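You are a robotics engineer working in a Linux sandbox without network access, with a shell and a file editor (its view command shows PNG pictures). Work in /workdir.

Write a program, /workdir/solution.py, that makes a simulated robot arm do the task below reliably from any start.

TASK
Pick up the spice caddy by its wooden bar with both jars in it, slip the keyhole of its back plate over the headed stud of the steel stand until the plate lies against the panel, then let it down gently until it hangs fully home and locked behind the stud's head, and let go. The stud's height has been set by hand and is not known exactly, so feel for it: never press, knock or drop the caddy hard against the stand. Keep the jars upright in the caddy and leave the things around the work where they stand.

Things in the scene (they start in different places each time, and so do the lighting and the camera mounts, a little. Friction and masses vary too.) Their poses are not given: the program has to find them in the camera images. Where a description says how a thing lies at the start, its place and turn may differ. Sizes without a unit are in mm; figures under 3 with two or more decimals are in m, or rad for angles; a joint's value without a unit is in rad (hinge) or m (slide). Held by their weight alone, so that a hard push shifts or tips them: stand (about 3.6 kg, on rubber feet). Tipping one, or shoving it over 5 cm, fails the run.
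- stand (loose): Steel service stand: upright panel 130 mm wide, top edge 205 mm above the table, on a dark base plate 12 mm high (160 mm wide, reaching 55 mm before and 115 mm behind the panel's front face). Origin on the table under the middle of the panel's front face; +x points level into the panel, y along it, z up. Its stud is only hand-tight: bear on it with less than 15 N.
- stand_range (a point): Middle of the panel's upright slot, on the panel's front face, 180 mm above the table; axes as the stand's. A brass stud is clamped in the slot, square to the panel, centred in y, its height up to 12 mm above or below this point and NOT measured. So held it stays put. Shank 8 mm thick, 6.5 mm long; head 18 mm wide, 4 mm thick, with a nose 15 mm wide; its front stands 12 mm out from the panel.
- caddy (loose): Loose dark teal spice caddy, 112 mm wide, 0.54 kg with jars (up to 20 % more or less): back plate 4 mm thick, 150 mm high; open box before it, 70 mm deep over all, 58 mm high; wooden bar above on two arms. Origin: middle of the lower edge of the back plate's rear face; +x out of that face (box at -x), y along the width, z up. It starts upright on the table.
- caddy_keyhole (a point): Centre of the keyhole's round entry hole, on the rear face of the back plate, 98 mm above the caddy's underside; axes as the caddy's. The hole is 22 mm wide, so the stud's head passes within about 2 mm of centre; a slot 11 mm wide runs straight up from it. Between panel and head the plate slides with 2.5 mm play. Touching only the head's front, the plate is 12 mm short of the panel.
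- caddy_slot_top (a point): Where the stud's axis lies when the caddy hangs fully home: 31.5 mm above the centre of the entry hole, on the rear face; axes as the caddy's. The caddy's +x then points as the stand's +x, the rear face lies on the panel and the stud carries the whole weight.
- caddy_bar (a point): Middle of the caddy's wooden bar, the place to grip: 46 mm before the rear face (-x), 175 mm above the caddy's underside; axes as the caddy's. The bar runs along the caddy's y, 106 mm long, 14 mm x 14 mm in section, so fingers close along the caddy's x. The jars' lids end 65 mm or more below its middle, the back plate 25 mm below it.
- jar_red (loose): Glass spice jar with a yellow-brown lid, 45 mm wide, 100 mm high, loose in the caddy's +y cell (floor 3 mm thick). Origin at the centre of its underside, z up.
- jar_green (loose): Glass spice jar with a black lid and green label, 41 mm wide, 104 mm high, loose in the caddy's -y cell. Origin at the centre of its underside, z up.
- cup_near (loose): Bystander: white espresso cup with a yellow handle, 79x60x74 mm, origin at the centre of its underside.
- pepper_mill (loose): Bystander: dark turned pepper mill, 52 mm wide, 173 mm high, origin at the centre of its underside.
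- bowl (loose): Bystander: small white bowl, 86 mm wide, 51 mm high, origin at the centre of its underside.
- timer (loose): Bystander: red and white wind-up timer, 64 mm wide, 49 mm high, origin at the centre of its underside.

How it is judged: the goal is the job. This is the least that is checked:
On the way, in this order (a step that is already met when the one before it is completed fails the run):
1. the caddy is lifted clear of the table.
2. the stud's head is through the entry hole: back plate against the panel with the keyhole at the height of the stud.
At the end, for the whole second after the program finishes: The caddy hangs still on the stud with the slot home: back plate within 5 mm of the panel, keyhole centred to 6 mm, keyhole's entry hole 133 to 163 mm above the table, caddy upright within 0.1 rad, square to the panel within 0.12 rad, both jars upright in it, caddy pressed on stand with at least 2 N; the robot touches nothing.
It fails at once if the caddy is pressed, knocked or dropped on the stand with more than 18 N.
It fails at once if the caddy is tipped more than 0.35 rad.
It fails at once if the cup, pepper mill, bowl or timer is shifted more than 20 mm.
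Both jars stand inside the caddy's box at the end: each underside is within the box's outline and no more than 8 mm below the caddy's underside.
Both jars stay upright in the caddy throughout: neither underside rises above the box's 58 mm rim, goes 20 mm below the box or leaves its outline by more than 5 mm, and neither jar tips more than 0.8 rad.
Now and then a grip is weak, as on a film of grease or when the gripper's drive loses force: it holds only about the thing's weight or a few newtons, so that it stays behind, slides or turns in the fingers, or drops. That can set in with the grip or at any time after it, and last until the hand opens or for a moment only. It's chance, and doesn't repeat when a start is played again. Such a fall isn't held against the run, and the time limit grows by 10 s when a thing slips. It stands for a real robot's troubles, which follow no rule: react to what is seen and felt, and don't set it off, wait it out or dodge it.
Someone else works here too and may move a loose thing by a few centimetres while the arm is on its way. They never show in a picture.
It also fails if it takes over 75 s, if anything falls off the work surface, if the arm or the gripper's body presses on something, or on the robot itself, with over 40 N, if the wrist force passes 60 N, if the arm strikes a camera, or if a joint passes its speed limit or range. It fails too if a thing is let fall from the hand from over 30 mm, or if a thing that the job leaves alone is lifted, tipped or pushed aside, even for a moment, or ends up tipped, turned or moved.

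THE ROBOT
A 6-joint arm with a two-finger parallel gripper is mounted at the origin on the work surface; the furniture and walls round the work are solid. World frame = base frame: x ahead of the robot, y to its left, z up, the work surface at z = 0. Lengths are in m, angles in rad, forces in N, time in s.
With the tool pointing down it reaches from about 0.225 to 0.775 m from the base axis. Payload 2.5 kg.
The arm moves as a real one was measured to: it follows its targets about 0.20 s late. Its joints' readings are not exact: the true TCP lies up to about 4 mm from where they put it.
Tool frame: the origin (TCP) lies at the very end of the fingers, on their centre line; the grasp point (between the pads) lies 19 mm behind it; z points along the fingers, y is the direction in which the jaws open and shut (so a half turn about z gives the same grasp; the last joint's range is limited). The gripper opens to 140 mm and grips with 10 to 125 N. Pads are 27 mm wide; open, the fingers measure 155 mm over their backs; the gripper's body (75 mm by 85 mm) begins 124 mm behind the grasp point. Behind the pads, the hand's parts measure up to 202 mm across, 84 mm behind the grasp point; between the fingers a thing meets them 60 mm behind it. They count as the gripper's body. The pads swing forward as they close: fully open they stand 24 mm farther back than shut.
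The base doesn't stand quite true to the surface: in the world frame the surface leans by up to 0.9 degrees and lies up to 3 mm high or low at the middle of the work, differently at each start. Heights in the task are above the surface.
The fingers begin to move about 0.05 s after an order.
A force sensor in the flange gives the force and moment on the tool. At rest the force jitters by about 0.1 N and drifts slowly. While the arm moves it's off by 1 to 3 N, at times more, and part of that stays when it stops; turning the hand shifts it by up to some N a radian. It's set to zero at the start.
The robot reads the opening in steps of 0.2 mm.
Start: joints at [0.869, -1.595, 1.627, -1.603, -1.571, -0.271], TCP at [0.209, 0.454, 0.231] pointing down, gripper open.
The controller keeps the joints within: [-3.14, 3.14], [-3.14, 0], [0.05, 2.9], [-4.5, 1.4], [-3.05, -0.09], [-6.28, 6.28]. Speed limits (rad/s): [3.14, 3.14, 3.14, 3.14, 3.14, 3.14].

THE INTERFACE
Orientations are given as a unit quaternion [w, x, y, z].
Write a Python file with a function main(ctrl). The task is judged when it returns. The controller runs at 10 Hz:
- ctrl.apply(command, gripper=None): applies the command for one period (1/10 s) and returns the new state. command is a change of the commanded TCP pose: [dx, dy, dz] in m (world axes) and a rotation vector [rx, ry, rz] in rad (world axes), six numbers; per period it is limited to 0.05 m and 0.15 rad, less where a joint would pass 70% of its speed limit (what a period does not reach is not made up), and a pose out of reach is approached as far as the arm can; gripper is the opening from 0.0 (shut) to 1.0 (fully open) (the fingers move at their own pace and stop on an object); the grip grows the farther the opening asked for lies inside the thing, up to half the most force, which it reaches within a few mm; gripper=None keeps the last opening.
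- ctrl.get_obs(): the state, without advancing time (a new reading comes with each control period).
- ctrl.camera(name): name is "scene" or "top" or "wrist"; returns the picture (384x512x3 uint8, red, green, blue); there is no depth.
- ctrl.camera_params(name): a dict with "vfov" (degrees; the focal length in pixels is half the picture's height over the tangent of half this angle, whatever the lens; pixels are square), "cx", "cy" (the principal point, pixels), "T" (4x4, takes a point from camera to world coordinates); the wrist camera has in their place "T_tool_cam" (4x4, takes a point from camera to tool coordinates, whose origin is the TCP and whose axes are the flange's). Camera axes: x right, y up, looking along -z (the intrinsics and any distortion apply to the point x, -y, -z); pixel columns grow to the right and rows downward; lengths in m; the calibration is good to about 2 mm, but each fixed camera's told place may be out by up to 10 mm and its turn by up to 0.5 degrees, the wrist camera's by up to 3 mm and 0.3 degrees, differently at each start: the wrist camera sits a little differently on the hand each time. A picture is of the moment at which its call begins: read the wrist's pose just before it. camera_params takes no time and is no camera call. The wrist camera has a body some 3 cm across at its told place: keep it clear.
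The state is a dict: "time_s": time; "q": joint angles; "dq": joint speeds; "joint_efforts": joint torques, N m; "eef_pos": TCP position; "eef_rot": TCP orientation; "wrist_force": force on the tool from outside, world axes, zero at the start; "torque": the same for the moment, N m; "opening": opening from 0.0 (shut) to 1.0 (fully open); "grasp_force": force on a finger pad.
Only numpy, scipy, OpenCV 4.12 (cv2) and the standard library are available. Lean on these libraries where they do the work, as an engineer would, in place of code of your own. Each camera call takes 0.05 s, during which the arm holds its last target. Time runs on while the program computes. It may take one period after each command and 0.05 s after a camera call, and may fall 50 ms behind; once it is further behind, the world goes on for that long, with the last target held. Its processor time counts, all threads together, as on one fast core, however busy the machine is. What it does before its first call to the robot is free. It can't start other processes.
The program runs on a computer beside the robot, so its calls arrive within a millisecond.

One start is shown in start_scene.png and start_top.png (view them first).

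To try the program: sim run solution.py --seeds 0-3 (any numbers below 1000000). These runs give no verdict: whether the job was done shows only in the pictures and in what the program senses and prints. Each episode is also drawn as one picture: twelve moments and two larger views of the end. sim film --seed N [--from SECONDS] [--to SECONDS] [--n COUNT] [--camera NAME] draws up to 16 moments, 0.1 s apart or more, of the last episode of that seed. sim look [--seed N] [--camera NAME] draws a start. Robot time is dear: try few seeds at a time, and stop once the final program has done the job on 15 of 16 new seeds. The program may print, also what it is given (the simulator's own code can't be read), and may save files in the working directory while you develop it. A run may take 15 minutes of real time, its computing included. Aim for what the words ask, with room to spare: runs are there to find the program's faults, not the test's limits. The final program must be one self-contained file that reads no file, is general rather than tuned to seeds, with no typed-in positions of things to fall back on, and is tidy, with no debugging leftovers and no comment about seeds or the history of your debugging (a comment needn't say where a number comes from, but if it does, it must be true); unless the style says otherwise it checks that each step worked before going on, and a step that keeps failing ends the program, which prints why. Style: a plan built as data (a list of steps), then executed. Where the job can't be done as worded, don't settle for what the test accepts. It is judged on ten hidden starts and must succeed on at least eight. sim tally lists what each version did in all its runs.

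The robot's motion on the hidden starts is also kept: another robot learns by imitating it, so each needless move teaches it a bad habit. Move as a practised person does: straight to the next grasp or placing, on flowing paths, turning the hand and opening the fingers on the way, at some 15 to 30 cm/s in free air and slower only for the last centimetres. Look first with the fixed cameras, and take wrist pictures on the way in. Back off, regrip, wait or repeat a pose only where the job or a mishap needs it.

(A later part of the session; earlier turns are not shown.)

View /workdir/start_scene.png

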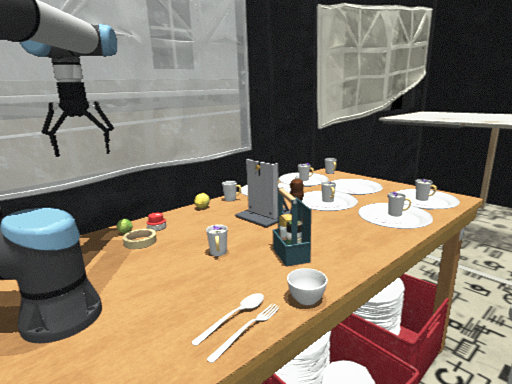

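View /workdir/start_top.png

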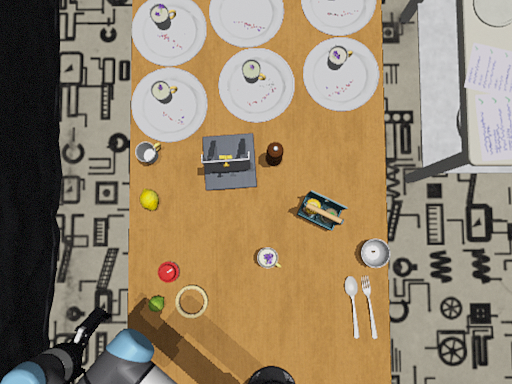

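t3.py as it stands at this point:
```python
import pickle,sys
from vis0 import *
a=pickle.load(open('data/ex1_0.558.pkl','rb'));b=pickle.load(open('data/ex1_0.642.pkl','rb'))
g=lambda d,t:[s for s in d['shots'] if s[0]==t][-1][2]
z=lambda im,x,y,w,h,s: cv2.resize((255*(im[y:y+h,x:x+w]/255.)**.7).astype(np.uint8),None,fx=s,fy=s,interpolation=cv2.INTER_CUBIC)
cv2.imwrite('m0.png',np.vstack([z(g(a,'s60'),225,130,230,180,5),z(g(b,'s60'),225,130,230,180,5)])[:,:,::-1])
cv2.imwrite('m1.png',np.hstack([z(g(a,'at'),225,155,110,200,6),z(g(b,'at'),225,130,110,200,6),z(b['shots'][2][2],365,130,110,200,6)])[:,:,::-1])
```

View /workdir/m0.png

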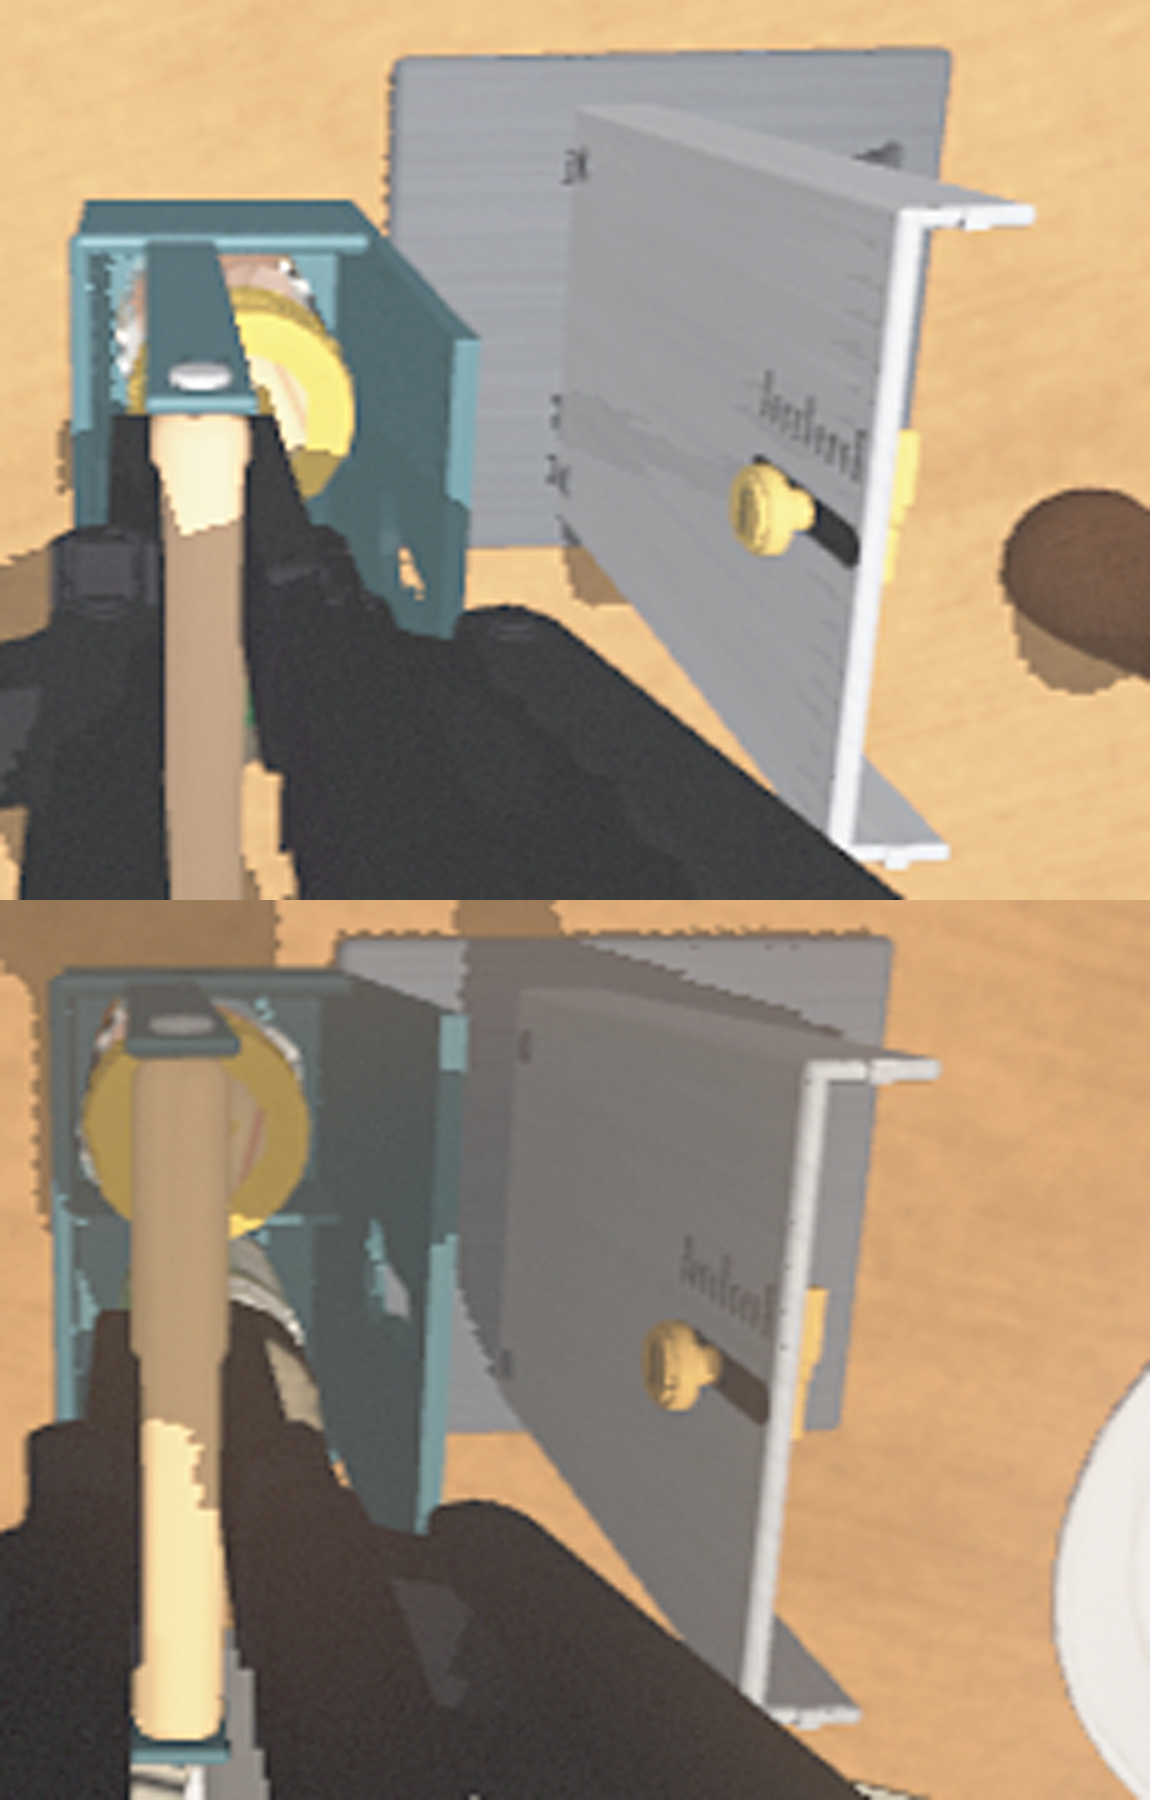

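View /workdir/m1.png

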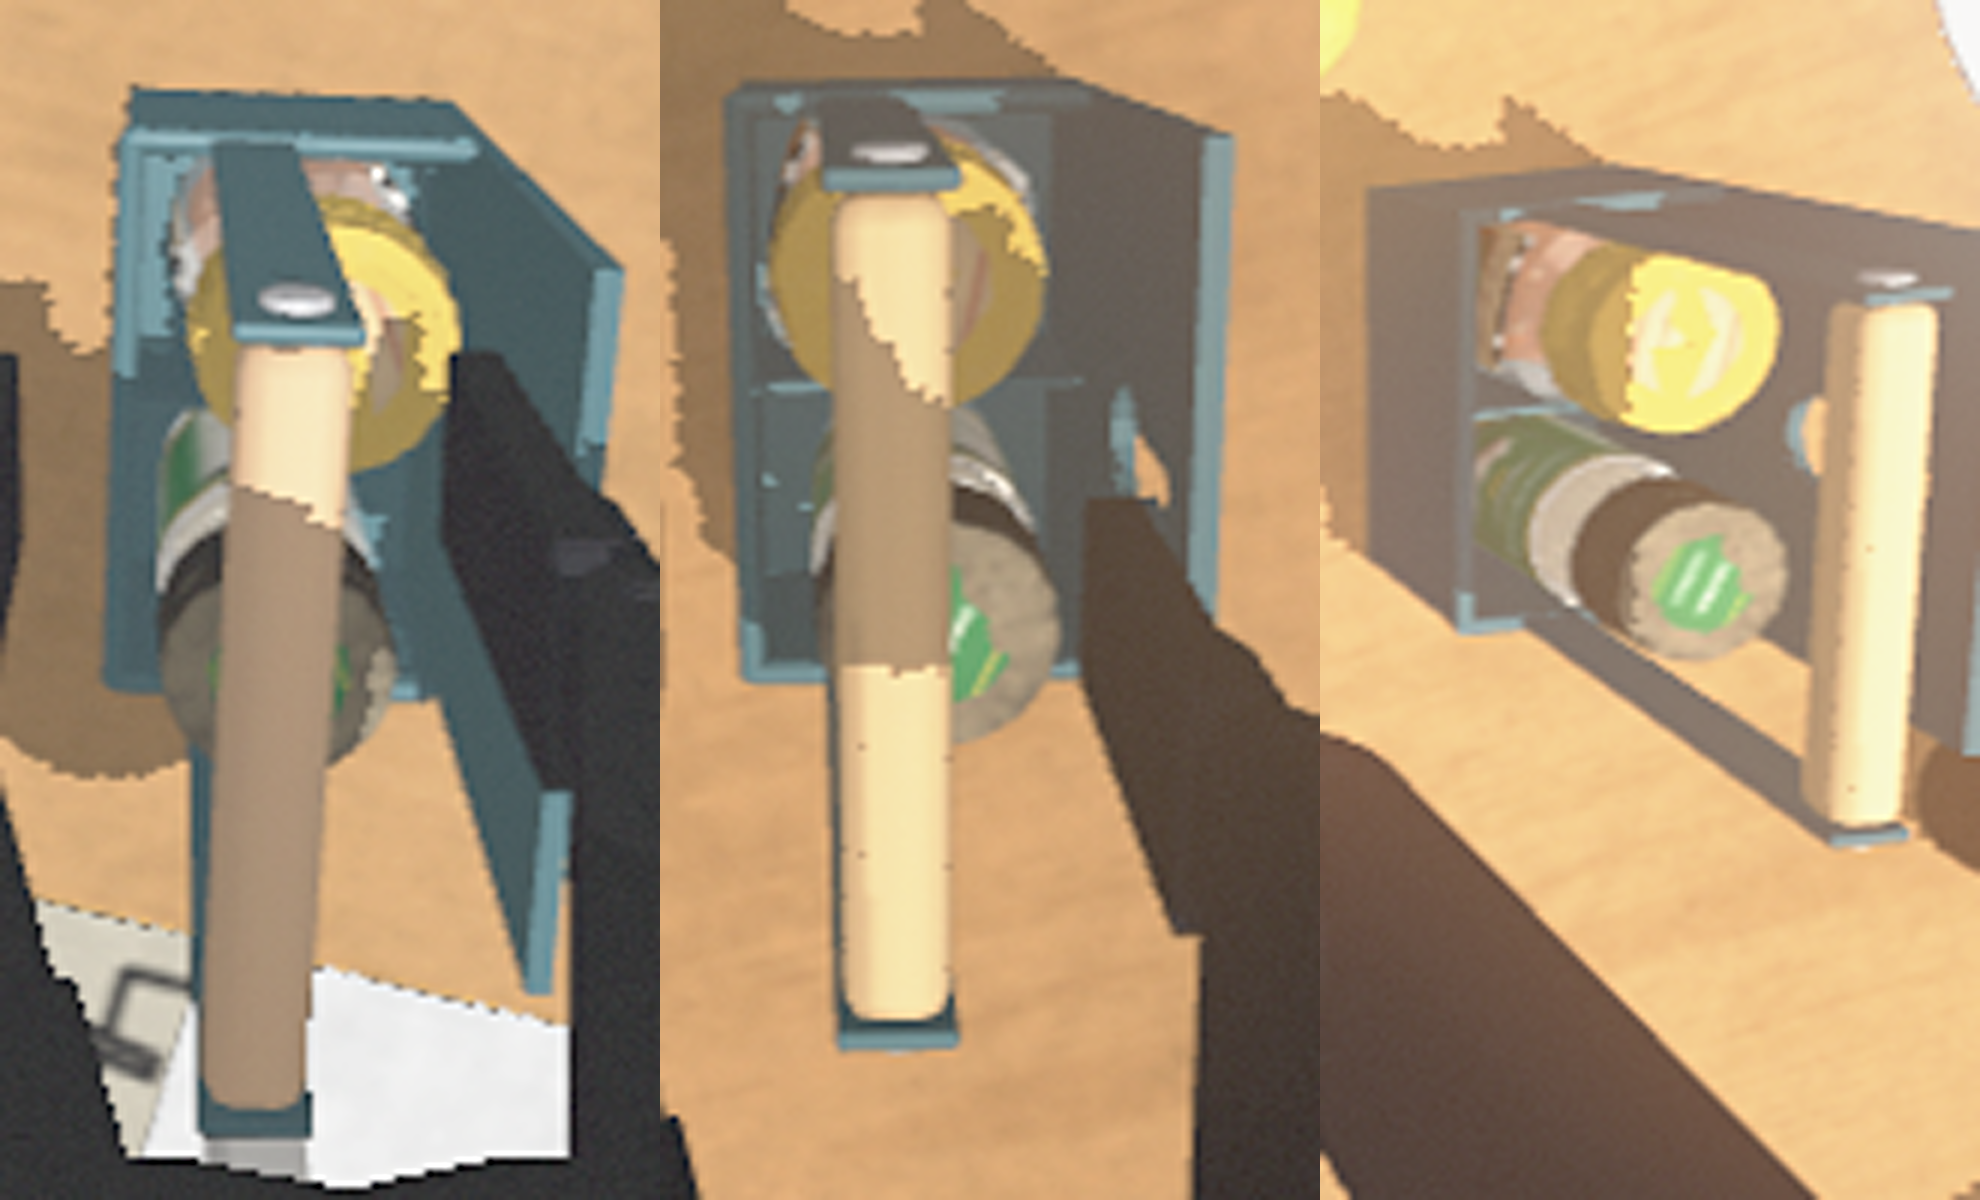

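```bash
cd /workdir; cat > p_vis.py <<'E'
# ---------------------------------------------------------------- geometry

def pose(rot=None, pos=(0, 0, 0)):
    T = np.eye(4)
    T[:3, 3] = pos
    if rot is not None:
        T[:3, :3] = rot
    return T


def twist(x):
    """Pose from a shift and a rotation vector."""
    return pose(Rotation.from_rotvec(x[3:]).as_matrix(), x[:3])


def between(A, B):
    """The twist x for which A @ twist(x) is B."""
    D = np.linalg.solve(A, B)
    return np.r_[D[:3, 3], Rotation.from_matrix(D[:3, :3]).as_rotvec()]


def level(x, y, yaw, z=0.0):
    return twist([x, y, z, 0, 0, yaw])


def yaw_of(T):
    return np.arctan2(T[1, 0], T[0, 0])


def transform(T, points):
    return points @ T[:3, :3].T + T[:3, 3]


def box(x, y, z):
    """Lower and upper corner of a box from its extents in mm."""
    return np.sort(np.array([x, y, z], float).T, axis=0) * MM


def first_hit(eye, points, boxes):
    """Where each ray eye -> point first enters a box (1 = at the point, inf = nowhere)."""
    ray = (points - eye)[:, None, None, :]
    t = (boxes - eye) / np.where(np.abs(ray) < 1e-9, 1e-9, ray)
    enter, leave = t.min(2).max(2), t.max(2).min(2)
    return np.where((enter < leave) & (leave > 0), enter, np.inf).min(1)


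# ------------------------------------------------------------------ vision

TEAL, WOOD, STEEL, BRIGHT = range(4)    # colour channels, each high on the thing it is named for


class Shape:
    """A thing as boxes, with points along its outline and round its contrasting top faces."""

    def __init__(self, boxes, channel, outlined, tops, spacing):
        self.boxes = np.array(boxes)
        rows = []
        for corners in outlined:
            for along, a, b in ((0, 1, 2), (1, 0, 2), (2, 0, 1)):
                for i, j in np.ndindex(2, 2):
                    rows += self._edge(corners, along, (a, i), (b, j), channel, True, spacing)
        for corners, sides, top_channel, step in tops:
            for side in sides.split():
                a = "xy".index(side[1])
                rows += self._edge(corners, 1 - a, (a, side[0] == "+"), (2, 1), top_channel, False, step)
        self.point, self.tangent, self.face_a, self.face_b, self.channel, self.outline = map(np.array, zip(*rows))

    @staticmethod
    def _edge(corners, along, face_a, face_b, channel, outline, spacing):
        start, axes = corners[0].copy(), np.eye(3)
        normals = []
        for axis, upper in (face_a, face_b):
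            start[axis] = corners[int(upper), axis]
            normals.append(axes[axis] * (1 if upper else -1))
        length = corners[1, along] - corners[0, along]
        count = int(length / (spacing * MM))
        return [(start + axes[along] * length * (k + 0.5) / count, axes[along], *normals, channel, outline)
                for k in range(count)]

    def edges(self, view, T):
        """The edge points in sight at pose T: model point, pixel, inward image normal, channel."""
        eye = np.linalg.solve(T, view.T)[:3, 3]
        sight = eye - self.point
        one_face = ((sight * self.face_a).sum(1) > 0) != ((sight * self.face_b).sum(1) > 0)
        hit = first_hit(eye, self.point + (self.face_a * self.outline[:, None] + self.face_b) * MM, self.boxes)
        world = transform(T, self.point)
        keep = np.where(self.outline, one_face & np.isinf(hit), hit > 1) & view.sees(world)
        inward = -(self.face_a + self.face_b * self.outline[:, None])[keep]
        point, pixel = self.point[keep], view.project(world[keep])
        along = view.project(transform(T, point + self.tangent[keep] * MM)) - pixel
        normal = along[:, ::-1] * [1, -1] / np.linalg.norm(along, axis=1, keepdims=True)
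        inside = view.project(transform(T, point + inward * MM)) - pixel
        normal *= np.sign((normal * inside).sum(1, keepdims=True))
        return point, pixel, normal, self.channel[keep]


BAR = box((-53, -39), (-53, 53), (168, 182))
PLATE = box((-4, 0), (-56, 56), (0, 150))
TRAY = box((-70, 0), (-56, 56), (0, 58))
ARMS = [box((-54, -38), (53 * s, 56 * s), (58, 184)) for s in (1, -1)]
JARS = box((-60, -14), (-50, 50), (58, 105))
CADDY = Shape([BAR, PLATE, TRAY, JARS, *ARMS], TEAL, [PLATE, TRAY, *ARMS],
              [(box((-51, -41), (-53, 53), (168, 182)), "-y", WOOD, 1.2),
               (box((-51, -41), (53, 56), (58, 184)), "-y", TEAL, 1.2),
               (box((-52, -40), (-56, -53), (58, 184)), "-y", TEAL, 2.4),
               (box((-53, -39), (-50, 50), (168, 180)), "-x +x", BRIGHT, 8)], 5)

BASE = box((-55, 115), (-80, 80), (2, 12))
PANEL = box((0, 4), (-65, 65), (12, 205))
FLANGES = [box((4, 26), (62 * s, 65 * s), (12, 205)) for s in (1, -1)]
STAND = Shape([BASE, PANEL, *FLANGES], STEEL, [BASE, PANEL, *FLANGES],
              [(PANEL, "-x +x", BRIGHT, 4)] + [(f, "-y +y", BRIGHT, 2.5) for f in FLANGES], 7)


def hand_boxes(opening):
    """The parts of the hand that can hide things from the wrist camera, in the tool frame."""
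    half = opening / MM / 2
    return np.array([box((-45, 42), (-45, 45), (-230, -141))] + [
        part for s in (1, -1) for part in (
            box((-16, 16), (s * (half - 1), s * (half + 11)), (-70, 2)),
            box((-16, 18), (s * (half + 4), s * (half + 36)), (-100, -52)),
            box((-16, 22), (s * (half + 4), s * (half + 66)), (-150, -76)))])


class View:
    """One picture with its camera pose and the things known to block its sight."""

    def __init__(self, image, params, T, blockers=()):
        self.image = image.astype(np.float32)
        self.T, self.blockers = T, list(blockers)
        self.focal = image.shape[0] / 2 / np.tan(np.radians(params["vfov"]) / 2)
        self.centre = np.array([params["cx"], params["cy"]])
        coarse = self.image[::4, ::4].reshape(-1, 3)
        self.table = np.median(coarse[coarse[:, 0] >= np.percentile(coarse[:, 0], 30)]
                               if not (wood := coarse[:, 0] > 1.4 * coarse[:, 2] + 10).any() else coarse[wood], axis=0)
        mix = np.array([[-1, 0.5, 0.5], [1, -0.5, -0.5], [-self.table[2] / self.table[0], 0, 1], [0.15, 0.25, 0.3]])
        self.channels = cv2.GaussianBlur(cv2.transform(self.image, mix), (0, 0), 0.6)

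    def project(self, points):
        local = (points - self.T[:3, 3]) @ self.T[:3, :3]
        return local[..., :2] * [1, -1] * (self.focal / -local[..., 2:]) + self.centre

    def on_plane(self, pixel, z):
        u, v = (np.asarray(pixel) - self.centre) / self.focal
        ray = self.T[:3, :3] @ [u, -v, -1]
        return self.T[:3, 3] + ray * (z - self.T[2, 3]) / ray[2]

    def sees(self, points):
        pixel = self.project(points)
        clear = ((pixel > 6) & (pixel < np.array(self.image.shape[1::-1]) - 7)).all(1)
        for T, boxes in self.blockers:
            back = np.linalg.inv(T)
            clear &= first_hit(transform(back, self.T[:3, 3]), transform(back, points), boxes) > 1
        return clear

    def steps(self, pixel, normal, channel, reach):
        """Offset along each normal to the steepest rise of its channel, and how steep that is."""
        offsets = np.arange(-reach - 1, reach + 1.01, 0.5)
        line = pixel[:, None] + offsets[:, None] * normal[:, None]
        side = (normal[:, ::-1] * [1, -1])[:, None]
        profile = sum(cv2.remap(self.channels, (line + k * side).astype(np.float32), None, cv2.INTER_LINEAR)
                      for k in (-1, 0, 1)) / 3
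        rows = np.arange(len(pixel))
        profile = profile[rows, :, channel]
        slope = profile[:, 2:] - profile[:, :-2]
        best = slope[:, 1:-1].argmax(1) + 1
        before, peak, after = (slope[rows, best + k] for k in (-1, 0, 1))
        is_peak = (peak >= before) & (peak >= after)
        shift = 0.25 * (after - before) / np.maximum(2 * peak - before - after, 1e-3)
        return offsets[best + 1] + shift * is_peak, peak * is_peak

    @cached_property
    def directions(self):
        """Per channel, the direction of the smoothed gradient, fading out where it is faint."""
        smooth = cv2.GaussianBlur(self.channels, (0, 0), 1.3)
        gx, gy = (cv2.Sobel(smooth, cv2.CV_32F, k, 1 - k, scale=1 / 8) for k in (1, 0))
        size = cv2.magnitude(gx, gy) + 4
        gx, gy = cv2.split(gx / size), cv2.split(gy / size)
        return [cv2.merge(pair) for pair in zip(gx, gy)]


def pixel_rates(view, T, point):
    """How the points' pixels move with a twist of T: n x 2 x 6."""
    pixel = view.project(transform(T, point))
    moves = [np.broadcast_to(axis, point.shape) for axis in np.eye(3)] + [np.cross(axis, point) for axis in np.eye(3)]
    return (view.project(transform(T, point + 1e-5 * np.array(moves))) - pixel).transpose(1, 2, 0) / 1e-5


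def sweep(view, shape, T, span, step, turns, pivot=0.0):
    """The level pose near T whose edges lie best on the picture's, with its score."""
    ticks = np.arange(-span, span + step / 2, step)
    shifts = np.array(np.meshgrid(ticks, ticks), np.float32).reshape(2, -1).T
    best = (-1.0, T)
    for turn in turns:
        turned = T @ level(pivot, 0, turn) @ level(-pivot, 0, 0)
        point, pixel, normal, channel = (a[::2] for a in shape.edges(view, turned))
        if len(point) < 15:
            continue
        rates = pixel_rates(view, turned, point)[:, :, :2].astype(np.float32)
        score = 0
        for c in np.unique(channel):
            mine = channel == c
            at = shifts @ rates[mine].transpose(0, 2, 1) + pixel[mine, None].astype(np.float32)
            found = cv2.remap(view.directions[c], at, None, cv2.INTER_NEAREST)
            score = score + (found @ normal[mine, :, None].astype(np.float32)).sum(0)[:, 0] / len(point)
        if score.max() > best[0]:
            best = (score.max(), turned @ level(*shifts[score.argmax()], 0))
    return best


Fix = namedtuple("Fix", "T cov match")    # pose, covariance of its twist, share of edge points confirmed


def fit(view, shape, T, expected, cov, reaches=(5, 3, 2)):
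    """Pull the shape's edges onto the picture's, starting at T, with a Gaussian prior on the pose."""
    prior = np.linalg.inv(cov)
    for reach in reaches:
        point, pixel, normal, channel = shape.edges(view, T)
        if len(point) < 30:
            return Fix(T, cov, 0.0)
        offset, steepness = view.steps(pixel, normal, channel, reach)
        J = np.einsum("ni,nij->nj", normal, pixel_rates(view, T, point))
        trust = np.clip(steepness / 8 - 0.4, 0, 1)
        x, pull = np.zeros(6), prior @ between(T, expected)
        for scale in (0.6 * reach, 0.4 * reach, 0.25 * reach, 0.25 * reach):
            weight = trust / (1 + ((offset - J @ x) / scale) ** 2)
            info = prior + J.T @ (weight[:, None] * J)
            x = np.linalg.solve(info, pull + J.T @ (weight * offset))
        T = T @ twist(x)
    return Fix(T, np.linalg.inv(info), np.mean((np.abs(offset - J @ x) < 0.9) & (trust > 0.3)))


def spread(*sigmas):
    return np.diag(np.square(sigmas))


ON_TABLE = spread(0.03, 0.03, 0.005, 0.008, 0.008, 0.3)
FLAT = spread(0.03, 0.03, 0.001, 0.002, 0.002, 0.3)
E
cat > head.py <<'E'
from collections import namedtuple
from functools import cached_property
import cv2
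import numpy as np
from scipy.spatial.transform import Rotation
MM=1e-3
E
cat head.py p_vis.py > vis.py
cat > dbg.py <<'E'
from vis import *
import pickle,time
np.set_printoptions(precision=2,suppress=True,linewidth=170)
def tcp(o): return pose(Rotation.from_quat(o['eef_rot'],scalar_first=True).as_matrix(),o['eef_pos'])
def wview(im,o,wp): return View(im,wp,tcp(o)@wp['T_tool_cam'],[(tcp(o),hand_boxes(o['opening']*.14))])
def draw(v,items,crop=None,s=4):
    im=cv2.resize((255*(v.image/255)**.75).astype(np.uint8),None,fx=s,fy=s,interpolation=cv2.INTER_CUBIC)
    for sh,T in items:
        P,uv,n,ch=sh.edges(v,T)
        if not len(P): continue
        off,st=v.steps(uv,n,ch,2)
        for u,o,k in zip(uv,off,st):
            cv2.circle(im,tuple(((u+.5)*s-.5).round().astype(int)),1 if s<4 else 2,(0,0,255) if k<5.6 else (0,255,0) if abs(o)<.9 else (255,0,0),-1)
    if crop: x,y,w,h=crop; im=im[y*s:(y+h)*s,x*s:(x+w)*s]
    return im
def sheet(t,n,f='m.png'):
    t=list(t)
    while len(t)%n:t.append(t[0]*0)
    cv2.imwrite(f,np.vstack([np.hstack(t[i:i+n]) for i in range(0,len(t),n)])[:,:,::-1])
def show(T): return np.r_[T[:3,3]*1e3,np.degrees(Rotation.from_matrix(T[:3,:3]).as_euler('xyz'))]
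GRIP=pose(np.array([[0,1,0],[1,0,0],[0,0,-1.]]),[-.046,0,.156])
E
cat > t4.py <<'E'
from dbg import *
t=[]
for f in ['data/ex1_0.558.pkl','data/ex1_0.642.pkl']:
    d=pickle.load(open(f,'rb'));C=level(*d['c']);S=level(*d['s']);H=None
    for tag,o,im in d['shots'][2:]:
        t0=time.time();v=wview(im,o,d['wp']);it=[]
        if tag in('go','above','above2','at','grip'):
            sc,T=sweep(v,CADDY,C,.048,.004,np.arange(-.3,.31,.075),-.035);fx=fit(v,CADDY,T,T,ON_TABLE);it=[(CADDY,fx.T)]
            print(tag,'%.2f %.2f'%(sc,fx.match),show(fx.T),np.sqrt(np.diag(fx.cov))*[1e3,1e3,1e3,57,57,57],round(time.time()-t0,3))
            H=np.linalg.inv(tcp(o))@fx.T
        else:
            fx=fit(v,CADDY,tcp(o)@H,tcp(o)@H,spread(.005,.005,.005,.03,.03,.03));it=[(CADDY,fx.T)]
            print(tag,'held %.2f'%fx.match,show(GRIP@np.linalg.inv(tcp(o))@fx.T@pose(pos=[0,0,.098])),end=' | ')
            v2=wview(im,o,d['wp']);v2.blockers.append((fx.T,CADDY.boxes))
            sc,T=sweep(v2,STAND,S,.048,.004,np.arange(-.3,.31,.075));fx=fit(v2,STAND,T,T,ON_TABLE);it+=[(STAND,fx.T)]
            print('%.2f %.2f'%(sc,fx.match),show(fx.T@pose(pos=[0,0,.18])),round(time.time()-t0,3))
        if tag in('above','at','s60'): t.append(draw(v,it,(215,130,230,230)))
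sheet([t[0],t[2],t[4],t[5]],2)
E
python3 t4.py
```

View /workdir/m.png

```text
go -1.00 0.00 [ 626.36 -197.72    0.      0.      0.     15.47] [30.   30.    5.    0.46  0.46 17.1 ] 0.108
go -1.00 0.00 [ 626.36 -197.72    0.      0.      0.     15.47] [30.   30.    5.    0.46  0.46 17.1 ] 0.099
go 0.79 1.00 [ 624.25 -200.62    2.61    0.16   -0.17   12.76] [0.41 0.56 2.61 0.19 0.27 0.45] 0.19
above 0.76 1.00 [ 624.3  -200.49    5.33   -0.05   -0.23   13.3 ] [0.39 0.42 2.31 0.17 0.26 0.33] 0.176
above2 0.74 1.00 [ 624.16 -200.61    4.1     0.17   -0.21   12.79] [0.37 0.39 2.25 0.17 0.27 0.38] 0.17
at 0.72 0.99 [ 624.09 -200.69    4.14    0.11   -0.19   12.67] [0.37 0.35 1.9  0.17 0.26 0.41] 0.172
grip 0.82 1.00 [ 619.34 -200.59    3.63    0.16   -0.21   14.63] [0.49 0.42 2.09 0.17 0.25 0.63] 0.174
lift held 1.00 [ -0.28 -32.4  102.07   0.17  -0.57  -0.78] | 0.73 0.00 [555.79 146.35 180.     0.     0.   -17.37] 0.223
carry held 1.00 [ -0.3  -32.49 101.79   0.18  -0.53  -0.83] | 0.74 1.00 [553.65 145.17 179.99   0.01  -0.02 -16.21] 0.241
carry held 1.00 [ -0.3  -32.44 102.     0.17  -0.57  -0.82] | 0.75 1.00 [553.85 144.62 180.09   0.01  -0.01 -16.33] 0.237
carry held 1.00 [ -0.29 -32.43 102.11   0.18  -0.58  -0.81] | 0.73 0.93 [553.97 142.29 180.6    0.37   0.15 -16.32] 0.253
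carry held 1.00 [ -0.32 -32.27 102.54   0.14  -0.65  -0.78] | 0.70 0.88 [554.06 141.59 183.08   0.47   0.3  -16.44] 0.277
carry held 1.00 [ -0.33 -32.45 102.04   0.15  -0.61  -0.88] | 0.64 0.96 [555.29 141.38 181.4    0.57   0.48 -16.46] 0.29
carry held 1.00 [ -0.46 -32.53 102.25   0.15  -0.57  -1.04] | 0.63 0.92 [552.8  141.83 187.46   0.69  -0.4  -16.12] 0.255
s90 held 1.00 [ -0.51 -32.63 102.2    0.15  -0.57  -1.14] | 0.57 0.99 [556.07 139.97 180.58   0.81   0.47 -16.13] 0.255
s60 held 1.00 [ -0.28 -32.64 101.52   0.16  -0.51  -0.96] | 0.59 0.92 [556.09 139.58 179.01   0.89   0.62 -16.53] 0.253
s40 held 1.00 [ -0.29 -32.51 101.94   0.16  -0.59  -0.91] | 0.60 0.98 [555.22 139.7  180.27   0.87   0.51 -16.33] 0.249
go 0.77 0.99 [663.95 236.75   0.92  -0.09   0.37 -14.33] [0.81 0.44 1.94 0.15 0.36 0.37] 0.187
go 0.77 1.00 [663.42 236.24   3.39  -0.08   0.29 -14.25] [0.73 0.41 3.17 0.16 0.35 0.44] 0.165
go 0.76 0.98 [663.53 235.48   1.07   0.01   0.58 -14.08] [0.33 0.37 2.61 0.16 0.21 0.34] 0.171
above 0.72 1.00 [663.69 235.47   4.69  -0.16   0.34 -13.91] [0.4  0.32 2.11 0.15 0.25 0.25] 0.184
above2 0.69 1.00 [663.52 235.57   6.01  -0.14   0.38 -13.82] [0.41 0.27 1.86 0.12 0.25 0.27] 0.17
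at 0.65 0.99 [663.57 234.89   6.39  -0.12   0.06 -14.43] [0.4  0.23 1.7  0.11 0.29 0.28] 0.173
grip 0.74 1.00 [662.07 234.91   5.59  -0.07   0.05 -14.96] [0.44 0.24 2.19 0.12 0.32 0.34] 0.167
lift held 0.99 [ -4.02   2.89 103.11  -0.36  -0.2   -0.13] | -1.00 0.00 [ 642.15 -174.22  180.      0.      0.     15.47] 0.174
carry held 1.00 [ -4.05   2.95 103.64  -0.35  -0.3   -0.09] | -1.00 0.00 [ 642.15 -174.22  180.      0.      0.     15.47] 0.182
carry held 1.00 [ -4.01   2.87 103.26  -0.3   -0.23  -0.08] | -1.00 0.00 [ 642.15 -174.22  180.      0.      0.     15.47] 0.196
carry held 1.00 [ -3.98   2.82 102.65  -0.28  -0.12  -0.1 ] | -1.00 0.00 [ 642.15 -174.22  180.      0.      0.     15.47] 0.176
carry held 1.00 [ -3.95   2.78 102.24  -0.25  -0.05  -0.1 ] | -1.00 0.00 [ 642.15 -174.22  180.      0.      0.     15.47] 0.184
carry held 1.00 [ -3.92   2.81 103.13  -0.31  -0.06  -0.02] | 0.63 0.94 [ 650.05 -190.19  178.53    0.01    0.61   15.47] 0.259
carry held 0.87 [ -3.97   2.84 103.27  -0.36  -0.16   0.05] | 0.68 0.97 [ 650.25 -189.47  179.21    0.03    0.78   15.71] 0.269
s90 held 0.92 [ -3.96   2.8  102.53  -0.27  -0.09  -0.13] | 0.68 0.97 [ 651.1  -189.19  177.64    0.05    0.8    15.69] 0.256
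s60 held 0.62 [ -4.08   3.14 104.91  -0.25  -0.45  -0.06] | 0.65 0.92 [ 650.58 -189.24  177.78    0.03    0.76   15.62] 0.263
s40 held 0.60 [ -4.1    3.03 104.98  -0.3   -0.46  -0.11] | 0.61 0.96 [ 650.04 -189.36  178.09    0.02    0.71   15.61] 0.276
```

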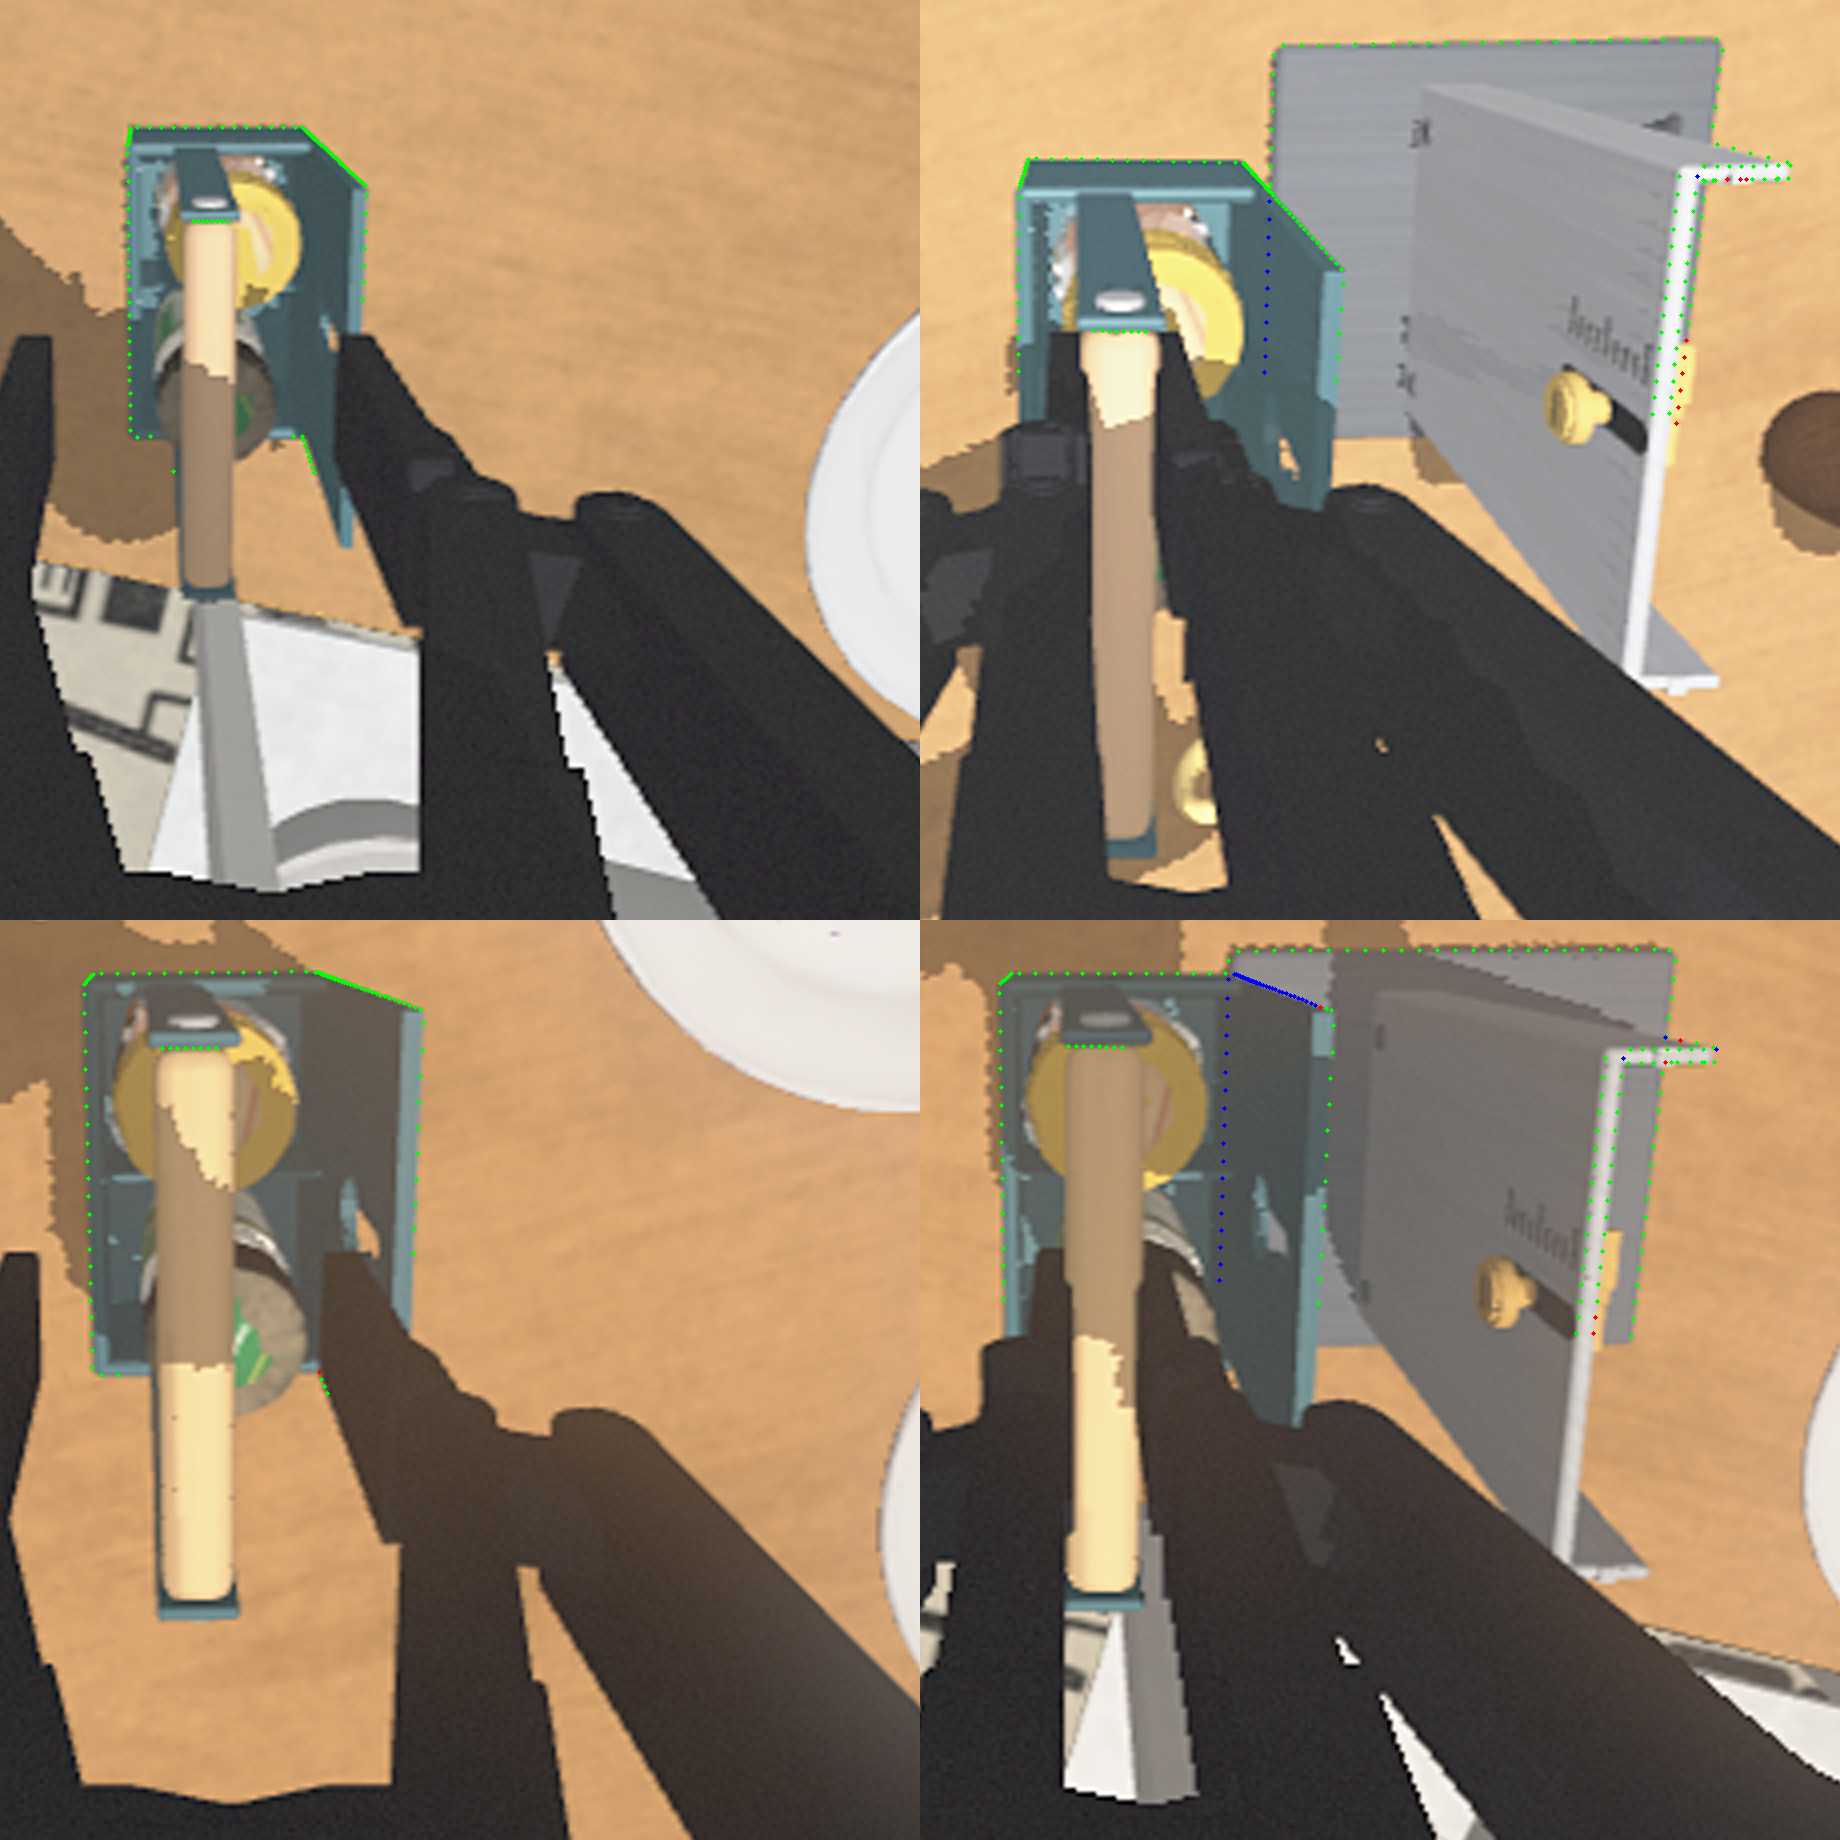

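```bash
cd /workdir; cat > t5.py <<'E'
from dbg import *
def hb(opening):
    half = opening / MM / 2
    return np.array([box((-20, 20), (-45, 45), (-230, -154))] + [
        part for s in (1, -1) for part in (
            box((-15, 14), (s * (half + 1), s * (half + 10)), (-70, 1)),
            box((-15, 15), (s * (half + 3), s * (half + 24)), (-100, -58)),
            box((-15, 14), (s * (half + 10), s * (half + 50)), (-160, -80)))])
t=[]
for f in ['data/ex1_0.558.pkl','data/ex1_0.642.pkl']:
    d=pickle.load(open(f,'rb'))
    for tag,o,im in d['shots']:
        if tag not in('above','s90'):continue
        v=View(im,d['wp'],d['wp']['T_tool_cam'])
        im=cv2.resize((255*(im/255)**.6).astype(np.uint8),None,fx=2,fy=2)
        for b,c in zip(hb(o['opening']*.14),[(255,0,255)]+[(255,0,0),(0,255,0),(0,255,255)]*2):
            P=np.array([[b[i,0],b[j,1],b[k,2]] for i,j,k in np.ndindex(2,2,2)])
            cv2.polylines(im,[cv2.convexHull((v.project(P)*2).astype(np.int32))],True,c)
        t.append(im[300:])
sheet(t,2)
E
python3 t5.py
```

View /workdir/m.png

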